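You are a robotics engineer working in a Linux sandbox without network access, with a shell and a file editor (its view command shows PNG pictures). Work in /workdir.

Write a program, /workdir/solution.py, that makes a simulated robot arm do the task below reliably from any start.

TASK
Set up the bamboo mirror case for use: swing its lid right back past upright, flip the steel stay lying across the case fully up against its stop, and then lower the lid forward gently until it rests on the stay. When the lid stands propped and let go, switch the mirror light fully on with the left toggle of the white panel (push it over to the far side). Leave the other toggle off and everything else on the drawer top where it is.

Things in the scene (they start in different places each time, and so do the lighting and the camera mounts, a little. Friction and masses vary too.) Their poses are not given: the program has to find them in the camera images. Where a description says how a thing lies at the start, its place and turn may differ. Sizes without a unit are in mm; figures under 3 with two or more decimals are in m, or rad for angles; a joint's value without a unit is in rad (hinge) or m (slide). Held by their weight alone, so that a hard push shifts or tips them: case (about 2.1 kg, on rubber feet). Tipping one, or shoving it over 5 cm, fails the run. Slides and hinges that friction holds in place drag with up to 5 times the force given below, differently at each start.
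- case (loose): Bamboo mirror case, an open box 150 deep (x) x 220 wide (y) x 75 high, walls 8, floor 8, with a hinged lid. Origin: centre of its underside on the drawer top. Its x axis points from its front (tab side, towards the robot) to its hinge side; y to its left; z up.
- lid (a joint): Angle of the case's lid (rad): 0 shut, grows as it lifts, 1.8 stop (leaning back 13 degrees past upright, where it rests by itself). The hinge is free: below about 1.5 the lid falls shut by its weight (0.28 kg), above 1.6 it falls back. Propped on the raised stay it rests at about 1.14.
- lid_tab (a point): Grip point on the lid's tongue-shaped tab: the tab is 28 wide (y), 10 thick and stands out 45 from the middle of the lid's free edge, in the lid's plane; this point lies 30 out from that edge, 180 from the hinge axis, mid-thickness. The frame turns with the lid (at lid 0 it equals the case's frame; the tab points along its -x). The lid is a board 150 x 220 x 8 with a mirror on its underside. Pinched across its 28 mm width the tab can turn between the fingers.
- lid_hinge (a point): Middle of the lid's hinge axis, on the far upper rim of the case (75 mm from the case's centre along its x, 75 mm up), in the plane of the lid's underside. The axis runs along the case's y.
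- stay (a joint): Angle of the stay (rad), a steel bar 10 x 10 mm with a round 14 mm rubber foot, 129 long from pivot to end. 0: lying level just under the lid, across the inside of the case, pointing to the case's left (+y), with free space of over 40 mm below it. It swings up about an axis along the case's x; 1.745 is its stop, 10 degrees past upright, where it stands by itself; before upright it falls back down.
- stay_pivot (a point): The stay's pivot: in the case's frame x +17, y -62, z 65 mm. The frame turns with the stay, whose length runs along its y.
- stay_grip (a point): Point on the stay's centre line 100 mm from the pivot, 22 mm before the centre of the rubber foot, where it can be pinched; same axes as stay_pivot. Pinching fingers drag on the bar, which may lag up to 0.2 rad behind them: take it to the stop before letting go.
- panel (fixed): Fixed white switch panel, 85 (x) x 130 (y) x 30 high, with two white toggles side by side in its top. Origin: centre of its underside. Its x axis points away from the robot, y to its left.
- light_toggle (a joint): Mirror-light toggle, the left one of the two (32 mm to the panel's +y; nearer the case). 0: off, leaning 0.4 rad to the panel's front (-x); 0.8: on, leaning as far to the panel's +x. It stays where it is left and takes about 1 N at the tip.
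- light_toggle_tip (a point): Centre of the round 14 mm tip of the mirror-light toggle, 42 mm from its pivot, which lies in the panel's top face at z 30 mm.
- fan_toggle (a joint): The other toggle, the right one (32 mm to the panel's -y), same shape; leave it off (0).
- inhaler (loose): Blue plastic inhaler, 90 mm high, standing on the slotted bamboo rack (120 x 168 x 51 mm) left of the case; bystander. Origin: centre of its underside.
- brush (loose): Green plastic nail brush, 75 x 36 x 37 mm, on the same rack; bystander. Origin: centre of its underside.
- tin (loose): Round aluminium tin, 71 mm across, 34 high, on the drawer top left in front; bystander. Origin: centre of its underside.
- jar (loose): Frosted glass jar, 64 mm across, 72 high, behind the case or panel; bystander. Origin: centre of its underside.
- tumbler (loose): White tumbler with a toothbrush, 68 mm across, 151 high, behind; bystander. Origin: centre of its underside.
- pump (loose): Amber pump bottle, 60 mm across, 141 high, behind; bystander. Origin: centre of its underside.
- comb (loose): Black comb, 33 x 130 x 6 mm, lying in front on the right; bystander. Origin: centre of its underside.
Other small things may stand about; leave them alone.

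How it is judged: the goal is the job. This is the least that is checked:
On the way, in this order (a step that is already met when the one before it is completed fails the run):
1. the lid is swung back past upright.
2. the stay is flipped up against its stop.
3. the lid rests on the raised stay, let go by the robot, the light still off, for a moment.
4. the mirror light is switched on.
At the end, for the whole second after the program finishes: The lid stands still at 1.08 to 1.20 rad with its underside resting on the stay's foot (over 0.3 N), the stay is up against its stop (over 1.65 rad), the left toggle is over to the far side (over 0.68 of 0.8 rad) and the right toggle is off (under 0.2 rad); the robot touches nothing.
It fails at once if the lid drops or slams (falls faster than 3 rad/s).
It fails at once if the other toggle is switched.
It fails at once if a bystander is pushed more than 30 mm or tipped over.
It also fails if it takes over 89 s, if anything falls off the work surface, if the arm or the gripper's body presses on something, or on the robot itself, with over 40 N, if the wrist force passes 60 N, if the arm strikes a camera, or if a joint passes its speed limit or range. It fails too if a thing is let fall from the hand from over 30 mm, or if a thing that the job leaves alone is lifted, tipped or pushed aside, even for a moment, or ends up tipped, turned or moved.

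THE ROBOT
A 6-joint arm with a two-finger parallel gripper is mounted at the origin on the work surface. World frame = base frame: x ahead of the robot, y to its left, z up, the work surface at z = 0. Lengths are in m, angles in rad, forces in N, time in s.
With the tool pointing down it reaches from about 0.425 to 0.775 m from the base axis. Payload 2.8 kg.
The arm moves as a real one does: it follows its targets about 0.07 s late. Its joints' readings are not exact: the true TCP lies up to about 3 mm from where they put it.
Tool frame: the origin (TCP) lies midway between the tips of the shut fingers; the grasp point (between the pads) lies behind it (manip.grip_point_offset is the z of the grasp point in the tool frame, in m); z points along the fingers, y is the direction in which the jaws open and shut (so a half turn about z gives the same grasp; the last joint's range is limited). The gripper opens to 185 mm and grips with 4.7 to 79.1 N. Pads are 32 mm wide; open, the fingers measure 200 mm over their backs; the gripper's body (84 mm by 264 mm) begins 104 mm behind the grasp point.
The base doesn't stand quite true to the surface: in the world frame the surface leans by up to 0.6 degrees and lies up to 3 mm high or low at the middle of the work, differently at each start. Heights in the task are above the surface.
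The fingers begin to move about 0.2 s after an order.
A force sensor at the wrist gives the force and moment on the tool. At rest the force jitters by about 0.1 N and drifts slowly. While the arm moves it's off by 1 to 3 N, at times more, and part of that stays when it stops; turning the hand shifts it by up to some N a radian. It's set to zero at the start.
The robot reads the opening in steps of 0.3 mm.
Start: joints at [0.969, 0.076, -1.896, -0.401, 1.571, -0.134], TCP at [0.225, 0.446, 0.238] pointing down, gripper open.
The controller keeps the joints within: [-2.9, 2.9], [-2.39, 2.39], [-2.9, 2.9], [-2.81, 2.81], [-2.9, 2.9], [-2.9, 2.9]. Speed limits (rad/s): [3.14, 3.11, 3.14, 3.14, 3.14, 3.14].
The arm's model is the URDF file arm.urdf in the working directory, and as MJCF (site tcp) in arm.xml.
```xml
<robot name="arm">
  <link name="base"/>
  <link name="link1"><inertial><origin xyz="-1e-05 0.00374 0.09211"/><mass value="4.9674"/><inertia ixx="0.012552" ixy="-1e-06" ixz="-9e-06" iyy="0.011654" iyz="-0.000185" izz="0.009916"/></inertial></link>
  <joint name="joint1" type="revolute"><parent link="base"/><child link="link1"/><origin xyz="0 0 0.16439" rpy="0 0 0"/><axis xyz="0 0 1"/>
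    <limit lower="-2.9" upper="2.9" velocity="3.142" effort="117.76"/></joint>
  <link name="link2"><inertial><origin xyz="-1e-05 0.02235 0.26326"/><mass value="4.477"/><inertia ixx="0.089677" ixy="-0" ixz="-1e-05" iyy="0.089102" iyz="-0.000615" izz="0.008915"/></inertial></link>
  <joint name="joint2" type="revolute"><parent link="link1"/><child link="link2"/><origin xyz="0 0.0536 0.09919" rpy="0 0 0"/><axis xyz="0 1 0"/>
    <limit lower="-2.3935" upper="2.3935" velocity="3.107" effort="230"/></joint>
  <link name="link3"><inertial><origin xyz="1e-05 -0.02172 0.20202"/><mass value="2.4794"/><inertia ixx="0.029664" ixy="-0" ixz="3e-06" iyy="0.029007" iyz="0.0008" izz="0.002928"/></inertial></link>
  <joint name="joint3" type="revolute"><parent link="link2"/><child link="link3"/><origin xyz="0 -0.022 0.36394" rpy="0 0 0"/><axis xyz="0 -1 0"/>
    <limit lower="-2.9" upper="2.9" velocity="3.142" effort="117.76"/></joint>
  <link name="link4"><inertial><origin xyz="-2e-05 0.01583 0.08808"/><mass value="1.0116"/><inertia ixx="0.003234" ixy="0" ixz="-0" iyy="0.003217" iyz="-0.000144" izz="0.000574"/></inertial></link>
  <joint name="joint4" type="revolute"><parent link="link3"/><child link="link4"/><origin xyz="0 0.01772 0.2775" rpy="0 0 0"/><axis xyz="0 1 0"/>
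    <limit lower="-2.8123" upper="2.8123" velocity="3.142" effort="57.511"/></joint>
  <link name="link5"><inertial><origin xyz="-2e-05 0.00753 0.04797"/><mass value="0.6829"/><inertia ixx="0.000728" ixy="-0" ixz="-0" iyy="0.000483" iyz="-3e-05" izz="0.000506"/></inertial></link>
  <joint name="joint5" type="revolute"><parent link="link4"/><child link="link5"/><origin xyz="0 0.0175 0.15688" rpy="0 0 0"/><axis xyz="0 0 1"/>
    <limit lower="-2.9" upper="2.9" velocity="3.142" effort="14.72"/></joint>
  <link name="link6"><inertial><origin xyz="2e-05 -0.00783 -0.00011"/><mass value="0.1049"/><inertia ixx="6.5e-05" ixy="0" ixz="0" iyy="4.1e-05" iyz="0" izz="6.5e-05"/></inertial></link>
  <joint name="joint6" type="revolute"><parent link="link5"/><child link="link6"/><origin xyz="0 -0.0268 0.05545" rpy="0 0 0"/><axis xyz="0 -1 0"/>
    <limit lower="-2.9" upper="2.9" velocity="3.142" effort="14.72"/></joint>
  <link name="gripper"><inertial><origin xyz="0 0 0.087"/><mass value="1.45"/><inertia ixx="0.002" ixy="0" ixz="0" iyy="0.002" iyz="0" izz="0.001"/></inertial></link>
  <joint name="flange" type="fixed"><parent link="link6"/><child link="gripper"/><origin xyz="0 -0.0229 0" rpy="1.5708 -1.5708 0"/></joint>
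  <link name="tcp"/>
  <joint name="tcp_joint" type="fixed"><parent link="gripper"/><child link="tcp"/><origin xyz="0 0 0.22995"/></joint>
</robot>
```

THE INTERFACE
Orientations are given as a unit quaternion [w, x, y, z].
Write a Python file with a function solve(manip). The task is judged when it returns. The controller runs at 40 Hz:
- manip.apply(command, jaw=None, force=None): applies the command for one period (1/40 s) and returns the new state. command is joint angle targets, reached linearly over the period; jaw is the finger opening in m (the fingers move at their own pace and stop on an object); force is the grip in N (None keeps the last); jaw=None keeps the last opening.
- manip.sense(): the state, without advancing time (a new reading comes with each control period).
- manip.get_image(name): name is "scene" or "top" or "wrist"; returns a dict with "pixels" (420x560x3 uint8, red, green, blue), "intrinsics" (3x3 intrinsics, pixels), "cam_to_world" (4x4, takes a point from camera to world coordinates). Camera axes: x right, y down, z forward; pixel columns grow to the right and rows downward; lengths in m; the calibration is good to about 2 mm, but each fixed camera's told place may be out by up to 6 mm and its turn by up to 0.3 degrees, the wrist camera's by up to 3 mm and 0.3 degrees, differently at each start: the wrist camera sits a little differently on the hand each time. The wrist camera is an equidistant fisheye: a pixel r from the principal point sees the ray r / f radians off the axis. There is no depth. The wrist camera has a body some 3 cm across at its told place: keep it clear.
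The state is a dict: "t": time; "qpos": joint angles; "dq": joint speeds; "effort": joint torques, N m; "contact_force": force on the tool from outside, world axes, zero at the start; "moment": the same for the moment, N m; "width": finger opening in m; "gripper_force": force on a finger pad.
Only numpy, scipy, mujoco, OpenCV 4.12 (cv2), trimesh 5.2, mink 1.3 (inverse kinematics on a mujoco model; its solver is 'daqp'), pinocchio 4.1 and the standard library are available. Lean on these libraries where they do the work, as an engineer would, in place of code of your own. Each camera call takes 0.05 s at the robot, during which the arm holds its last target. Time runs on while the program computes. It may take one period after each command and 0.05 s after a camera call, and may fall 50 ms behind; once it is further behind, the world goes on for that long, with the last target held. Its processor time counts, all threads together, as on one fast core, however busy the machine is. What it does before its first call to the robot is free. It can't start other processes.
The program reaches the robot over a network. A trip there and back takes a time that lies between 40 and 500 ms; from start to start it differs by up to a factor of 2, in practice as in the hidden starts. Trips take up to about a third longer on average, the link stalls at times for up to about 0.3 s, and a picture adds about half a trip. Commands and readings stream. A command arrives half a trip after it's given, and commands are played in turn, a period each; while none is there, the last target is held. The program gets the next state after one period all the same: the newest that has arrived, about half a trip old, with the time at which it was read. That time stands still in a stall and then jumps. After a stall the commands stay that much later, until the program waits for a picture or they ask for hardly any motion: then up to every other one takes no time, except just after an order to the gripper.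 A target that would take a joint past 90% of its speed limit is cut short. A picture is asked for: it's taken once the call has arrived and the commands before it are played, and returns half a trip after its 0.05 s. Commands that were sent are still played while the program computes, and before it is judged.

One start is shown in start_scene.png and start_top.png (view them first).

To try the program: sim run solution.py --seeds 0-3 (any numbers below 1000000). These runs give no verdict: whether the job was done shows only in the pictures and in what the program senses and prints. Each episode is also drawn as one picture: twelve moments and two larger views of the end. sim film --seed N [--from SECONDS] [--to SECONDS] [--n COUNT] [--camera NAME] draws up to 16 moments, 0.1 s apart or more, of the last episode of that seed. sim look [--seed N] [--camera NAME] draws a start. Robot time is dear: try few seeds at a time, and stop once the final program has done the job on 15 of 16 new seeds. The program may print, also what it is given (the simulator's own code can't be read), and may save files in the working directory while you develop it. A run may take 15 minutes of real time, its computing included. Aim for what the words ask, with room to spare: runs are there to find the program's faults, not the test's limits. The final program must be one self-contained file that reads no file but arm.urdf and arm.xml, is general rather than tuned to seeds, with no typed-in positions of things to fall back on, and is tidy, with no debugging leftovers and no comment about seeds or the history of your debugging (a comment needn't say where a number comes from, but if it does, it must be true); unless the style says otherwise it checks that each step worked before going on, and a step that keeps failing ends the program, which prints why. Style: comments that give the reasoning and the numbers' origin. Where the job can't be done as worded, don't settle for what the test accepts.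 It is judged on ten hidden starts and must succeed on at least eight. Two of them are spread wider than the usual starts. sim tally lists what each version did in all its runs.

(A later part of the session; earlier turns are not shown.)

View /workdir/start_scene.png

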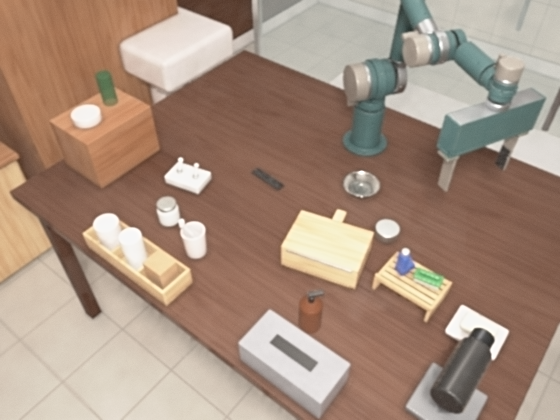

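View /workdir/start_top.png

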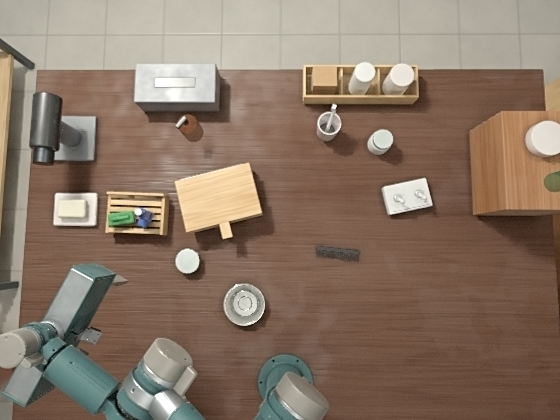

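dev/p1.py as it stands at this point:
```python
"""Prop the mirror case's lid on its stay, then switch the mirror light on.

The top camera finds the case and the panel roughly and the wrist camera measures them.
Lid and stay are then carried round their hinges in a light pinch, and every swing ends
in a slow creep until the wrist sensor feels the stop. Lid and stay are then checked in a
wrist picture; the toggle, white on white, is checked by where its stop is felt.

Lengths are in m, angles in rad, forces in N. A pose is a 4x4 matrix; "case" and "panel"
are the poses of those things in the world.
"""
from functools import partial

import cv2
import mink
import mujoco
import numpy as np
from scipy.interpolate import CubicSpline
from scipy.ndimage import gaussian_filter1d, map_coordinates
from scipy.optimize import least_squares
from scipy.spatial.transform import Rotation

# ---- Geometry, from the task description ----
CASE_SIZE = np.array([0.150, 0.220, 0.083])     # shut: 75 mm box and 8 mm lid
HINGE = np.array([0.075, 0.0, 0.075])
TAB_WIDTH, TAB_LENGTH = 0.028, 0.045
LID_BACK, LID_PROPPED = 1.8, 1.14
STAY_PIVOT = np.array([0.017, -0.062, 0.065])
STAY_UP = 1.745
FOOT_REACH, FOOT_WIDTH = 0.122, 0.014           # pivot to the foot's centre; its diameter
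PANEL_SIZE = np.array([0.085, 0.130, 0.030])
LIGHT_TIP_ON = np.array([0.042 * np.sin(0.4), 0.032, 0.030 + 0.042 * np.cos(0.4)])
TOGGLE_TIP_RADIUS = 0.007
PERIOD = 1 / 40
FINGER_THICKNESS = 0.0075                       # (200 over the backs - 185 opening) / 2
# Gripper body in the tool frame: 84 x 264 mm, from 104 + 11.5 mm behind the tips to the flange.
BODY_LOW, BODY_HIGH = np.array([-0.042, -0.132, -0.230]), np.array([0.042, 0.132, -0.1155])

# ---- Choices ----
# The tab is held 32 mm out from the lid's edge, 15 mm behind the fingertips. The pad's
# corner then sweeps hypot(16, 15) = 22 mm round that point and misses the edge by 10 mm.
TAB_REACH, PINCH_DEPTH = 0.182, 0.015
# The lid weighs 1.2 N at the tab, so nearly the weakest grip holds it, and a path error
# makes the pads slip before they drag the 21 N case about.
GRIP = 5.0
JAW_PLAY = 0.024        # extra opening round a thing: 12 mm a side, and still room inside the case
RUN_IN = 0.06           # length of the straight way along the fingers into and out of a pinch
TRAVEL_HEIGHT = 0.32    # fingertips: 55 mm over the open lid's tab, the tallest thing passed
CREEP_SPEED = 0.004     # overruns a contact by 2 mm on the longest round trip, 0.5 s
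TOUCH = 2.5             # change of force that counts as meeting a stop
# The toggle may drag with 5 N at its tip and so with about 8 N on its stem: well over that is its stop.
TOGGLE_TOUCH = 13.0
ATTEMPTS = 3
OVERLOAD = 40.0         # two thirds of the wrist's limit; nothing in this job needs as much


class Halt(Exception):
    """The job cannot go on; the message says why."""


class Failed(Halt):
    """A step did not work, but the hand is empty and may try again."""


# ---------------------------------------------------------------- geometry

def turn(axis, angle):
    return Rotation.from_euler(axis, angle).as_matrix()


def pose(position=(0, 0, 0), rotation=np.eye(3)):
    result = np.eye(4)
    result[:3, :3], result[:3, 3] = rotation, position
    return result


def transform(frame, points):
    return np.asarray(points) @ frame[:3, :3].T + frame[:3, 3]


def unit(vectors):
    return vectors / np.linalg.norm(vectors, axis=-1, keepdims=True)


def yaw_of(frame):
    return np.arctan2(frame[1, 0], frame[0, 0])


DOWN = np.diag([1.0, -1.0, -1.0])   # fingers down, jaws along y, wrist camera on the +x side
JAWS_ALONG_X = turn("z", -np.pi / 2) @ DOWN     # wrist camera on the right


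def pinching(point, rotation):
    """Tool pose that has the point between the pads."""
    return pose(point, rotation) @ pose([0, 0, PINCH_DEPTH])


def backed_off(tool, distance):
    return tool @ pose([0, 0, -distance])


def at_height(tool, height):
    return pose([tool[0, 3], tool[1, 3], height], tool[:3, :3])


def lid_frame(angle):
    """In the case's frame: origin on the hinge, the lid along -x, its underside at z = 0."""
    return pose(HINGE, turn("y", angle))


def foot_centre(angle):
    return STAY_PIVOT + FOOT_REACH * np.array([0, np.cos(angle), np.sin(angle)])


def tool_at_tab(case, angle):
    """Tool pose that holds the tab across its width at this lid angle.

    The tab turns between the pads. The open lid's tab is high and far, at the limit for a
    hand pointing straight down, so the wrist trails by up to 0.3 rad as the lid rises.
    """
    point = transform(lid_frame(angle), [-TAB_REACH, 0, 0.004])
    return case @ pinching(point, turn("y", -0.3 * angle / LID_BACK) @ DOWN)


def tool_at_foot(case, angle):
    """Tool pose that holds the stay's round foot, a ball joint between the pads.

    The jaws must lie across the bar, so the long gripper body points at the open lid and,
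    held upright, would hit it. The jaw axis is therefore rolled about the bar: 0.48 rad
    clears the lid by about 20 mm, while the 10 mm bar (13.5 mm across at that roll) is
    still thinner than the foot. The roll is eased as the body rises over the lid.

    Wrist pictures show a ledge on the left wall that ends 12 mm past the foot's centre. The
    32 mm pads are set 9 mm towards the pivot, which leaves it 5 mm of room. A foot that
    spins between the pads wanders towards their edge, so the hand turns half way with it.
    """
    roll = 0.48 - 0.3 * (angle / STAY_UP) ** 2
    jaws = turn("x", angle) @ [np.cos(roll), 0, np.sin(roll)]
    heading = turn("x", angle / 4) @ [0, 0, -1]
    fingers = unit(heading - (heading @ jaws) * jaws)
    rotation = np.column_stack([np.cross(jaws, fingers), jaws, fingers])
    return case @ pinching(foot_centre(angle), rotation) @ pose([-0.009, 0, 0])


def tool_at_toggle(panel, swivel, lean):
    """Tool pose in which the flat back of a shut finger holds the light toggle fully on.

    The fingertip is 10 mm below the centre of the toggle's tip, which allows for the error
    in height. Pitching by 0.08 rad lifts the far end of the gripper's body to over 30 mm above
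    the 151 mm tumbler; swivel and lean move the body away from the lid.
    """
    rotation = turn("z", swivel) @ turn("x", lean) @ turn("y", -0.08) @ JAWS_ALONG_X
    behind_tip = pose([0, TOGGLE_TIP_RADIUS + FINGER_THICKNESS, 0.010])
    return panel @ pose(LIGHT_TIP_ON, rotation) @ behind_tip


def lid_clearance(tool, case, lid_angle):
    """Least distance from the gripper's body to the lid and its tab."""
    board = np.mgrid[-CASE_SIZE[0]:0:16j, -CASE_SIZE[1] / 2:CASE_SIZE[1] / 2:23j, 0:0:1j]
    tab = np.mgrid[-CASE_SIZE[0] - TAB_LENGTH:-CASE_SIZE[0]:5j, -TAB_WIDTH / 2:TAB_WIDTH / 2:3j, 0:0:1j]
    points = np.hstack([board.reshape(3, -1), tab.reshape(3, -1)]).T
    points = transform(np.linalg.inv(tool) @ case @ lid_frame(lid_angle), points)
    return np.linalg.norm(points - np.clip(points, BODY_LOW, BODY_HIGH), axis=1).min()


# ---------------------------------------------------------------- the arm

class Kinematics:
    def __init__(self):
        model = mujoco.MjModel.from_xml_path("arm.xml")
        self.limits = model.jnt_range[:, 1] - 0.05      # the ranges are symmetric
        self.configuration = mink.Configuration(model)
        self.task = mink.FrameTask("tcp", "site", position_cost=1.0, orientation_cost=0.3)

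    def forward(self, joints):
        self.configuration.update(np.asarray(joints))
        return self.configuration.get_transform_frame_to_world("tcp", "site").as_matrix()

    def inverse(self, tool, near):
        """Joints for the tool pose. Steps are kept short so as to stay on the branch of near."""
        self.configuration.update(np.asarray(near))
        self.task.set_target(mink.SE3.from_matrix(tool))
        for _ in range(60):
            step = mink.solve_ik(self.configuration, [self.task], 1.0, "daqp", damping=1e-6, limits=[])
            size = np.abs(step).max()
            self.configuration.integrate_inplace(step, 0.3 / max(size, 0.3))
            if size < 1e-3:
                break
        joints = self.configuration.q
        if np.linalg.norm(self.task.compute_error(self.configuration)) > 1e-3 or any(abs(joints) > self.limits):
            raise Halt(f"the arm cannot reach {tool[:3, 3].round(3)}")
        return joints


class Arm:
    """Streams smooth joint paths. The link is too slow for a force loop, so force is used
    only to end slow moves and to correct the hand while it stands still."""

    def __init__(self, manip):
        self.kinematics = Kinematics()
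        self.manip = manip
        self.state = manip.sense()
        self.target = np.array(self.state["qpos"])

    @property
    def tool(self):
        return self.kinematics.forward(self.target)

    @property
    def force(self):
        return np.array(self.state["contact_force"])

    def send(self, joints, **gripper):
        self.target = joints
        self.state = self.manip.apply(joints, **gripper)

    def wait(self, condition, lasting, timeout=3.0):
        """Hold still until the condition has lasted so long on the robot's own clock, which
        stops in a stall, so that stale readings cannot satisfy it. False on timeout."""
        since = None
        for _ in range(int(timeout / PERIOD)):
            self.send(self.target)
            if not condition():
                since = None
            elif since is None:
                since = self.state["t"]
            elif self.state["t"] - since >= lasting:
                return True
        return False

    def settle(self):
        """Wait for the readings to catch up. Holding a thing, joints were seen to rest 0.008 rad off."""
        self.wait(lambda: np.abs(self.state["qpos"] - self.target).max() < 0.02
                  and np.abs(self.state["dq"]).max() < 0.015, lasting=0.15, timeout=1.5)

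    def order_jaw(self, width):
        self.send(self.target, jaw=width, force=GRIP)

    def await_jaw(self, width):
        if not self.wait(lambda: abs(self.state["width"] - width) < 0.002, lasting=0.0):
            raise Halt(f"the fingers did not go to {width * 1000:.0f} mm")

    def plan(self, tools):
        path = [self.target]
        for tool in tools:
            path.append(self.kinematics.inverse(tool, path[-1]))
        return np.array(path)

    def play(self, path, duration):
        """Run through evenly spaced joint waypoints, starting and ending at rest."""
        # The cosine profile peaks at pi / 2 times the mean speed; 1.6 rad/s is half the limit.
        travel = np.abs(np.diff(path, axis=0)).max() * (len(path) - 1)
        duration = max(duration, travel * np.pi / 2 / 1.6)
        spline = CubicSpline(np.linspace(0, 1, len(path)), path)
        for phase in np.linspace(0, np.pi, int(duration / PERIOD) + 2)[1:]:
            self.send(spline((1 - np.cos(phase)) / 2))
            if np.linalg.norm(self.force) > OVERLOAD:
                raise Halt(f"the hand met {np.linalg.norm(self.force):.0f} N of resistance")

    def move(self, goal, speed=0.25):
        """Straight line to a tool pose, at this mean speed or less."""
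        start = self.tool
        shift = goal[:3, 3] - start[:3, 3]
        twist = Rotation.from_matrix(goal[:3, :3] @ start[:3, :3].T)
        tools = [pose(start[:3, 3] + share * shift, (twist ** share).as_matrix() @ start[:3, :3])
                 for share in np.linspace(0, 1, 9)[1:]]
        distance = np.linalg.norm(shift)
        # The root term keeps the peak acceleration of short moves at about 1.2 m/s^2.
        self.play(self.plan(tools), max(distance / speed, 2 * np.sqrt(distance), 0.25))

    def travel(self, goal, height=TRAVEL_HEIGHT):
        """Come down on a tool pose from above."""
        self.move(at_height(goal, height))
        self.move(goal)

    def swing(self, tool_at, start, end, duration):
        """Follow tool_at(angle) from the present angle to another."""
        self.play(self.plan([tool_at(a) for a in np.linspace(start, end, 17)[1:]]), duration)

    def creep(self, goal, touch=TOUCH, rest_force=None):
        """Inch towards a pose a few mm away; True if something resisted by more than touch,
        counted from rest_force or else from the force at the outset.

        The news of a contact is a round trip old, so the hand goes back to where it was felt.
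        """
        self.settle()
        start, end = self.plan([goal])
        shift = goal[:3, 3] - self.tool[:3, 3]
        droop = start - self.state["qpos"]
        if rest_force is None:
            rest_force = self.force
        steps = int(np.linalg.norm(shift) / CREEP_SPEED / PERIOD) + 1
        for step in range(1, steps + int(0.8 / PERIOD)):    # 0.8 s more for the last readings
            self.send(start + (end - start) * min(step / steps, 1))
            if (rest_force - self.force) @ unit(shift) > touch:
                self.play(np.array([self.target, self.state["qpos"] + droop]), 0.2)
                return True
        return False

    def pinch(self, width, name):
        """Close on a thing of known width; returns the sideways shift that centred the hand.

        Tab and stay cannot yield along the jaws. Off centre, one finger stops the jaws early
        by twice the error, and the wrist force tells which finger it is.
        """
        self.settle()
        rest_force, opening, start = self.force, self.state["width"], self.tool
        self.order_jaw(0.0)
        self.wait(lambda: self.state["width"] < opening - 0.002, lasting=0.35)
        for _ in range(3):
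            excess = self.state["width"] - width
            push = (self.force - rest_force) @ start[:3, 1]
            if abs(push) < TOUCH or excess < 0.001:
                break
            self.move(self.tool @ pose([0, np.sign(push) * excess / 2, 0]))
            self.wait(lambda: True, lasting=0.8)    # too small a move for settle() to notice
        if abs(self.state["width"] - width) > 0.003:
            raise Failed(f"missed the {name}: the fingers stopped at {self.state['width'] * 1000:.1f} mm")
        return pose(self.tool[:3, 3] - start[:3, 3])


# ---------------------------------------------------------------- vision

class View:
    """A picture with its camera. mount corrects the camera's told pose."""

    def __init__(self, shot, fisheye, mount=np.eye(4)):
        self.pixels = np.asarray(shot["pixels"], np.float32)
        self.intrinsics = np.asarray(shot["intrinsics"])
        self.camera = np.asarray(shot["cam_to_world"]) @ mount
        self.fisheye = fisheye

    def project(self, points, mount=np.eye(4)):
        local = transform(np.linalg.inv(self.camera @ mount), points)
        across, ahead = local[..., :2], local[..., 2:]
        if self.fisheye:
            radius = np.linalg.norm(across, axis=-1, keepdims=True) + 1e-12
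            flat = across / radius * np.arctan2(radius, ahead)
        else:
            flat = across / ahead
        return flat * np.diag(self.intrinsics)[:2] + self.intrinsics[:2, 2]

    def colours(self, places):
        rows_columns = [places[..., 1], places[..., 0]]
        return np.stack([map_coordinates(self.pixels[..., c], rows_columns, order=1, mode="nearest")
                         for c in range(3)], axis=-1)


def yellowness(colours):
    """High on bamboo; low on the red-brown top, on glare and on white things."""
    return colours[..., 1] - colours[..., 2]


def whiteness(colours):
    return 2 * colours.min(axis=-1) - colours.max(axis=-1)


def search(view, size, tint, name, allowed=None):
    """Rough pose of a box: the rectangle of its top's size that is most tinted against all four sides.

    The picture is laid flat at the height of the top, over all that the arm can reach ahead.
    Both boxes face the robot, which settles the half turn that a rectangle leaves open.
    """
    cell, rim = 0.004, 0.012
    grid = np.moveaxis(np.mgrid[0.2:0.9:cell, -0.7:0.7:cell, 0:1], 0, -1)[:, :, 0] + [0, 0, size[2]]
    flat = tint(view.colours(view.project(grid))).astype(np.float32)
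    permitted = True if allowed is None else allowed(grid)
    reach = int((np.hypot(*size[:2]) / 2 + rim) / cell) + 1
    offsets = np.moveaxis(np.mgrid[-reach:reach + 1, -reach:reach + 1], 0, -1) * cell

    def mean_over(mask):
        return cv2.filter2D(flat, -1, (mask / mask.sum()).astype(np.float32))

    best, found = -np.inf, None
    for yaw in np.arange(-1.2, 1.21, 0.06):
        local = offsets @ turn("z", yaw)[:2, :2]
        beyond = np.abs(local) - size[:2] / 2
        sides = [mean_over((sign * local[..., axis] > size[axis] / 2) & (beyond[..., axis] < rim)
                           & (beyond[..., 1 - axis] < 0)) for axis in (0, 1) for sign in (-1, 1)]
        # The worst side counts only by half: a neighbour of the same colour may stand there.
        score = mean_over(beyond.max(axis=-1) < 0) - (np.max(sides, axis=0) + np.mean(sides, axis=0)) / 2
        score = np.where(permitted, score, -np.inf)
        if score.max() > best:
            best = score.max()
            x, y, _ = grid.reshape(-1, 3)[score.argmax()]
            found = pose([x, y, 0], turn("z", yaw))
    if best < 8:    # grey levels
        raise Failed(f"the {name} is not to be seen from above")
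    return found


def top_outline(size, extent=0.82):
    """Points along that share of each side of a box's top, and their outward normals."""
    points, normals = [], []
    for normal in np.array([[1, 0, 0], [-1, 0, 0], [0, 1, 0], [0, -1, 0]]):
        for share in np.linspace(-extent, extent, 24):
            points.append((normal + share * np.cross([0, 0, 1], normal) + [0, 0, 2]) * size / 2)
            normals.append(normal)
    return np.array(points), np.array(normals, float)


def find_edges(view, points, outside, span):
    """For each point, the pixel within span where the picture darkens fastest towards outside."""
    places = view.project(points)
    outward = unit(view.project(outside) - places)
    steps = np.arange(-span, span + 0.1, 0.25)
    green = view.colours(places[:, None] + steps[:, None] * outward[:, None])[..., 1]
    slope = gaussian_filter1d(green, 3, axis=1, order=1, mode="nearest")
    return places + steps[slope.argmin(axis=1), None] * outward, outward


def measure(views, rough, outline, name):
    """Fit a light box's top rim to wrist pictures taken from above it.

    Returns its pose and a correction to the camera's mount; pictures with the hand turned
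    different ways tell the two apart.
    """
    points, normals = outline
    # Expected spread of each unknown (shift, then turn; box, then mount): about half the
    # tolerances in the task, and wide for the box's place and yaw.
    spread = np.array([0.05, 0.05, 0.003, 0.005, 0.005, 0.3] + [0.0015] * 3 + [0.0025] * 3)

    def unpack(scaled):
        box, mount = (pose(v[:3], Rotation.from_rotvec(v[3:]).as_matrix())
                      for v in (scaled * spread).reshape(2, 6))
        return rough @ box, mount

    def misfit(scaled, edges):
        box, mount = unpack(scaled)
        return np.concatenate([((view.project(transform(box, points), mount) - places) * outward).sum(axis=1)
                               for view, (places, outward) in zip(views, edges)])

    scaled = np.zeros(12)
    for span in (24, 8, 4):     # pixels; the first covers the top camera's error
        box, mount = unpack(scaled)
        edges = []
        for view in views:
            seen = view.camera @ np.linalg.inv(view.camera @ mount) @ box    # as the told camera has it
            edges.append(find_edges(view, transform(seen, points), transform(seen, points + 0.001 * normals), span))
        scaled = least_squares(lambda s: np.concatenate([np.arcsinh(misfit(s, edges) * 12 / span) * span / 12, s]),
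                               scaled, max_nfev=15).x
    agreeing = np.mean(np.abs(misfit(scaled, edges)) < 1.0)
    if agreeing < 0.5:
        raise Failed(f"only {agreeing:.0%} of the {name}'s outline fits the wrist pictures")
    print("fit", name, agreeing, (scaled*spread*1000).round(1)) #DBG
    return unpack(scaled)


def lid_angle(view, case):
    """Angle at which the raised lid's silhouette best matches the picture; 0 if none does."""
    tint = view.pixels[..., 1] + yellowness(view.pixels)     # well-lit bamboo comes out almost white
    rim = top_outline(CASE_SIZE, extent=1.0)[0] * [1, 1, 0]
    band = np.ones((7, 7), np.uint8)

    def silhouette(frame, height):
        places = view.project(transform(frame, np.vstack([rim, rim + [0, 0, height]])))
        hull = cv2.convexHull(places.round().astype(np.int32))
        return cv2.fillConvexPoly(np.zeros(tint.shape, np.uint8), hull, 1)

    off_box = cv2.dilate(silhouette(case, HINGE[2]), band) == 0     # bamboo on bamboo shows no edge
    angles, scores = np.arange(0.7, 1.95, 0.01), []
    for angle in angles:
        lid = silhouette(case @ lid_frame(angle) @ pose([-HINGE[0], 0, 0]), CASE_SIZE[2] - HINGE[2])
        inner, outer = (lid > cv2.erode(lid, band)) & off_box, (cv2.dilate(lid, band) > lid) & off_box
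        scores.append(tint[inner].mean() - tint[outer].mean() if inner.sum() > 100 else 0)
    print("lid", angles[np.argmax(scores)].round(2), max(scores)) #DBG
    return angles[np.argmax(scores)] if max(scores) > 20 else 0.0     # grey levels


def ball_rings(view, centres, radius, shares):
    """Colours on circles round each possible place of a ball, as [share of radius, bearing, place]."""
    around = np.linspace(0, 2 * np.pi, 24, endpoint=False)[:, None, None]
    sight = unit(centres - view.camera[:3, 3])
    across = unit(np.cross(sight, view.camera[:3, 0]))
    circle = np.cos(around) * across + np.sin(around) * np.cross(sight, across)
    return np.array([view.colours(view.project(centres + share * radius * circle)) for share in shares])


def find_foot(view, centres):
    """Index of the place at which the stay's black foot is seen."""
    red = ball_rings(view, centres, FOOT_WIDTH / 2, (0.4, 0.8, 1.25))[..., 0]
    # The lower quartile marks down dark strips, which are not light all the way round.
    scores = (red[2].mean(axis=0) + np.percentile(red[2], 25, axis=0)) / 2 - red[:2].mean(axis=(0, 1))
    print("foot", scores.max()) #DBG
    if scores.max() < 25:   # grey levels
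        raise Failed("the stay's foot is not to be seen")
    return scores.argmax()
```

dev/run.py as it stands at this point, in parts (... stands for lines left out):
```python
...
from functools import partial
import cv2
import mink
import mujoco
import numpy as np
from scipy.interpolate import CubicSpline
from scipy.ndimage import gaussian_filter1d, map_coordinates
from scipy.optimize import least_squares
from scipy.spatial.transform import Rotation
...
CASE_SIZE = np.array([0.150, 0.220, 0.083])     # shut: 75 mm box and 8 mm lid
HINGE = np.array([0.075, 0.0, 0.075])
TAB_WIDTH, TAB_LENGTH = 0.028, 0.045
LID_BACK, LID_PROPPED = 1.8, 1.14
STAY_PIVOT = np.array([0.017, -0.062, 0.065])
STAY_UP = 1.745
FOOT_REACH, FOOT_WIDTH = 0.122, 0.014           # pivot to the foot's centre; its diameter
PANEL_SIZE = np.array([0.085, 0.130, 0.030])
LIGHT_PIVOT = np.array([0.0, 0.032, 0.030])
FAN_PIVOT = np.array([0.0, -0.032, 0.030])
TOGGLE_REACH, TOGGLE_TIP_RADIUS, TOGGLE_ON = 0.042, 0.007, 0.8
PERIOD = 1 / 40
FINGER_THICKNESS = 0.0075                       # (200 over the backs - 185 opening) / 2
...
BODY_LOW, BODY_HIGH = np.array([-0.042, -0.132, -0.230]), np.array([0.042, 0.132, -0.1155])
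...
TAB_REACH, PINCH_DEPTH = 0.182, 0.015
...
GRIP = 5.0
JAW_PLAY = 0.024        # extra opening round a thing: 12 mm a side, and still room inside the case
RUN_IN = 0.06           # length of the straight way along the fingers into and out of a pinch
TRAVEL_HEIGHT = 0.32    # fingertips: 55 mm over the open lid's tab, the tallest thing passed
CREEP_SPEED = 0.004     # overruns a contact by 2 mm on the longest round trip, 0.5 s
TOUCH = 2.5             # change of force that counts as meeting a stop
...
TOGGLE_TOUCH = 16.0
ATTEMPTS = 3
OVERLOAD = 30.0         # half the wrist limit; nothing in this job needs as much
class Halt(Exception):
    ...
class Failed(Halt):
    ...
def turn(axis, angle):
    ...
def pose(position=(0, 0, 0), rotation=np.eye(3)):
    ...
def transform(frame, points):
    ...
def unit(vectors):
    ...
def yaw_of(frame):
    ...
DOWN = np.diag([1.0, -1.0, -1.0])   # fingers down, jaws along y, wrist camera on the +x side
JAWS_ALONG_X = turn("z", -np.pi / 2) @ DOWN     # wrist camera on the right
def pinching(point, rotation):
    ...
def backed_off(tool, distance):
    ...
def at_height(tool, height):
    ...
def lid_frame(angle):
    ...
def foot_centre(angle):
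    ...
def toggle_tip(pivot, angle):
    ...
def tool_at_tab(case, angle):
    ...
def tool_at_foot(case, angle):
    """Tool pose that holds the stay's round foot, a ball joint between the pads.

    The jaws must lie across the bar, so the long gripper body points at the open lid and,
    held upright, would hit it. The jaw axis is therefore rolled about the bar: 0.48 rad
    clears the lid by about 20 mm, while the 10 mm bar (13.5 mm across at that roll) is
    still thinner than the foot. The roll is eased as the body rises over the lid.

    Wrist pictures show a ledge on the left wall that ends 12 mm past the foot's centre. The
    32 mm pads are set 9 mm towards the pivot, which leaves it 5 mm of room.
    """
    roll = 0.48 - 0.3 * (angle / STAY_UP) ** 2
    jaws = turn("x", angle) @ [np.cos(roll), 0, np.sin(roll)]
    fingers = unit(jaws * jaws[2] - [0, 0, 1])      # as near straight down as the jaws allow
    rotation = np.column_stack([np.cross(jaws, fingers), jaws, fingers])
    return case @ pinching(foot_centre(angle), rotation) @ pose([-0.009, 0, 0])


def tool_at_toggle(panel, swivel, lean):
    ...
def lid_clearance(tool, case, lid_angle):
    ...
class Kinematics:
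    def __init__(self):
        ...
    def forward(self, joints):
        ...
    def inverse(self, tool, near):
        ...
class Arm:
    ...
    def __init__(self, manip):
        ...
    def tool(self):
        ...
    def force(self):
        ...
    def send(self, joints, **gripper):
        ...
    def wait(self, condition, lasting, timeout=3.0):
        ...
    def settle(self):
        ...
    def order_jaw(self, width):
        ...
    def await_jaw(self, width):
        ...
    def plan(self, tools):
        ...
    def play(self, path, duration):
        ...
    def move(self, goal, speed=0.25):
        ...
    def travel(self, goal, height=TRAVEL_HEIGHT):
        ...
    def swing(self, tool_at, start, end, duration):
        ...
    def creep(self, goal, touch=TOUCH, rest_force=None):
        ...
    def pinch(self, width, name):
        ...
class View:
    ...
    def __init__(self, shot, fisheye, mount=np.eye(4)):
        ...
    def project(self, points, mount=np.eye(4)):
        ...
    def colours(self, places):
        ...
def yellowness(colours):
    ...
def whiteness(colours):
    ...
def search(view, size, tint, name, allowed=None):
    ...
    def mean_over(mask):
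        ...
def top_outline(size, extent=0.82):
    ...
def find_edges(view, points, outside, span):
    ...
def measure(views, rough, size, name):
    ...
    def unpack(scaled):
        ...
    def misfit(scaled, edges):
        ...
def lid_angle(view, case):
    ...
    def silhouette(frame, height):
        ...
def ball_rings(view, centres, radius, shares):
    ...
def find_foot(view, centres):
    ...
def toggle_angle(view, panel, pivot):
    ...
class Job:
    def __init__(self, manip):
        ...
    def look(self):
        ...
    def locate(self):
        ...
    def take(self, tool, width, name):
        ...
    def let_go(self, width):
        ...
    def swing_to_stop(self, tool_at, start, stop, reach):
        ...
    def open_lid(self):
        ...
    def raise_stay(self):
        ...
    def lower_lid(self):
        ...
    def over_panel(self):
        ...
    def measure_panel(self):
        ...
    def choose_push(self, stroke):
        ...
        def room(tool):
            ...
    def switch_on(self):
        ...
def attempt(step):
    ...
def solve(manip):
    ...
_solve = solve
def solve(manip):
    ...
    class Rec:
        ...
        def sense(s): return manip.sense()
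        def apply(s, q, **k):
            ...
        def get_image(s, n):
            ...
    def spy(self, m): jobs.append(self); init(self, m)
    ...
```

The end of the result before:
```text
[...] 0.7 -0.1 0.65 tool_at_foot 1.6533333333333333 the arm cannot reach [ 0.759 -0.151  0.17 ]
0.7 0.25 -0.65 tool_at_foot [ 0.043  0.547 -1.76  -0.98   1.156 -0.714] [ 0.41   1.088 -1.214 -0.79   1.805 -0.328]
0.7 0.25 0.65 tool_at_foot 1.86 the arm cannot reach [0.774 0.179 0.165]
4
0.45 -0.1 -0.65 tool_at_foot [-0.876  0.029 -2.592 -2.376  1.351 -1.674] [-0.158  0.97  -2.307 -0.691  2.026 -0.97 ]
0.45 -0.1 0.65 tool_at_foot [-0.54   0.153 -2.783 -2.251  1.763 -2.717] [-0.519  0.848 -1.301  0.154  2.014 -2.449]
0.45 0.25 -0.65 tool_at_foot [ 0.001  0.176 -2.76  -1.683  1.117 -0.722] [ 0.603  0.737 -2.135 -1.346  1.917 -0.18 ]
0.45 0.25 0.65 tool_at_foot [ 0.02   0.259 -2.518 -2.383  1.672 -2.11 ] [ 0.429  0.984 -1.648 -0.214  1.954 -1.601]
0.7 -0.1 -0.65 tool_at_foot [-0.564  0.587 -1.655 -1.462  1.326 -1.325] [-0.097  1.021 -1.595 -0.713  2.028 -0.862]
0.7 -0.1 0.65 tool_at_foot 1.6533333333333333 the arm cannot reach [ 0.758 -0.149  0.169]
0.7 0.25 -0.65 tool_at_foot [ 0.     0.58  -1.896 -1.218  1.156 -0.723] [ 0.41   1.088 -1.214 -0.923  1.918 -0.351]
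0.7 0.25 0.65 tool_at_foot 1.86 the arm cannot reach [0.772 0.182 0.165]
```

```bash
cd /workdir; python3 - <<'E'
s=open('dev/p1.py').read()
def rep(a,b):
    global s
    assert s.count(a)==1,a
    s=s.replace(a,b)
rep('''    heading = turn("x", angle / 4) @ [0, 0, -1]
    fingers = unit(heading - (heading @ jaws) * jaws)
''',"    fingers = unit(jaws * jaws[2] - [0, 0, 1])      # as near straight down as the jaws allow\n")
rep("A foot that\n    spins between the pads wanders towards their edge, so the hand turns half way with it.","The foot was seen\n    to wander up to 4 mm towards the pads' edge, so once above the ledge they slide 5 mm back.")
rep("    return case @ pinching(foot_centre(angle), rotation) @ pose([-0.009, 0, 0])","    inset = np.interp(angle, [0.15, 0.7], [0.009, 0.004])\n    return case @ pinching(foot_centre(angle), rotation) @ pose([-inset, 0, 0])")
open('dev/p1.py','w').write(s)
E
rm dev/rec_*; cat dev/p1.py dev/p2.py dev/wrap.py > dev/run.py; sim run dev/run.py --seeds 0,6,9,29 2>&1 | tee dev/out.txt
```

```text
seed 0: ran (57.87 s, 1.19 s of it while the program computed)
  peaks (forces smoothed over 0.04 s; joint_speed as a share of its limit): {'wrist_N': 20.12, 'joint_speed': 0.5}
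  printed:
    fit case 0.9930555555555556 [ 0.  -0.8  6.   1.1 -0.8 11.5  0.4 -1.8  1.1  1.4  0.5  0.1]
    stop True 15.7417 [-2.3  0.1  0.5]
    lid 1.79 93.01164
    foot 105.080025
    shift [ 0.7 -0.7  0. ]
    shift [ 0.7 -0.7  0. ] 0.01295
    stop True 31.375 [ 0.7 -2.1 -0.2]
    foot 87.27584
    stay 1.75
    stop True 43.7583 [ 1.7 -0.6  1.6]
    lid 1.14 68.82081
    fit panel 1.0 [ 2.1 -3.9  0.9  0.1 -0.2  1.   0.  -0.   0.2  0.   0.   0. ]
    push True 0.003 [ 0. -1.  0.]
    Done: the lid rests on the stay and the light is on.
    rec 095641 case (array([0.496, 0.103, 0.006]), np.float64(-0.41))
seed 6: ran (59.39 s, 1.22 s of it while the program computed)
  peaks (forces smoothed over 0.04 s; joint_speed as a share of its limit): {'wrist_N': 19.03, 'joint_speed': 0.5}
  printed:
    fit case 0.9791666666666666 [  4.2   4.9   6.2  -0.7   0.8 -10.9   0.1  -0.8   1.4   0.6   0.2   0. ]
    stop True 16.8167 [ 0.2 -0.1 -0.1]
    lid 1.79 48.531097
    foot 116.5663
    shift [-0.7 -1.5  0. ]
    shift [-0.7 -1.5  0. ] 0.01295
    stop True 32.8083 [ 2.1 -3.6  1.7]
    foot 52.348534
    stay 1.74
    stop True 45.1833 [-0.2 -1.   0.1]
    lid 1.14 55.42511
    fit panel 1.0 [  1.3  -2.7   2.2  -0.2  -0.  -18.7   0.   -0.1   0.5  -0.    0.    0. ]
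    push True 0.0018 [ 0. -1.  0.]
    Done: the lid rests on the stay and the light is on.
    rec 434164 case (array([0.618, 0.006, 0.006]), np.float64(-0.49))
seed 9: ran (57.43 s, 1.18 s of it while the program computed)
  peaks (forces smoothed over 0.04 s; joint_speed as a share of its limit): {'wrist_N': 20.65, 'joint_speed': 0.5}
  printed:
    fit case 0.9652777777777778 [ -2.    1.8   2.3   0.2   0.4 -39.8  -0.7   0.4   0.7  -0.5  -0.5  -0.1]
    stop True 16.3083 [-3.3  0.5  0.2]
    lid 1.8 62.80449
    foot 73.37217
    shift [-0.7 -1.5 -0. ]
    shift [-0.7 -1.5 -0. ] 0.013209
    stop True 30.9083 [0.7 0.7 0.4]
    foot 62.858032
    stay 1.72
    stop True 43.0583 [1.3 0.8 1.2]
    lid 1.13 50.082108
    fit panel 1.0 [ -1.4  -5.2  -0.4  -0.2   0.  -74.3  -0.    0.   -0.1  -0.1  -0.   -0. ]
    push True 0.0027 [ 0. -1.  0.]
    Done: the lid rests on the stay and the light is on.
    rec 305932 case (array([0.633, 0.065, 0.002]), np.float64(0.44))
seed 29: ran (59.08 s, 1.28 s of it while the program computed)
  peaks (forces smoothed over 0.04 s; joint_speed as a share of its limit): {'wrist_N': 20.48, 'joint_speed': 0.5}
  printed:
    fit case 0.9513888888888888 [  1.6   1.8   5.2  -1.1  -1.2 -14.6   0.7  -1.4   1.    1.1   0.4   0.1]
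    stop True 17.125 [ 0.6  1.4 -2.1]
    lid 1.78 55.21418
    foot 101.30468
    shift [ 0.  -2.2  0. ]
    shift [ 0.  -2.2  0. ] 0.01295
    stop True 32.4167 [ 1.2 -1.8  0.3]
    foot 65.73931
    stay 1.75
    stop True 44.5917 [ 0.9 -0.5  0.6]
    lid 1.13 77.47362
    fit panel 1.0 [ -1.3  -4.    6.6  -0.1  -0.2 -12.   -0.   -0.4   1.6   0.1   0.1   0. ]
    push True 0.0023 [ 0. -1.  0.]
    Done: the lid rests on the stay and the light is on.
    rec 320358 case (array([0.53 , 0.049, 0.005]), np.float64(-0.37))
seed 0 drawn, picture: /workdir/pics/film_11_0.png
seed 6 drawn, picture: /workdir/pics/film_11_6.png
seed 9 drawn, picture: /workdir/pics/film_11_9.png
seed 29 drawn, picture: /workdir/pics/film_11_29.png
4 run
```

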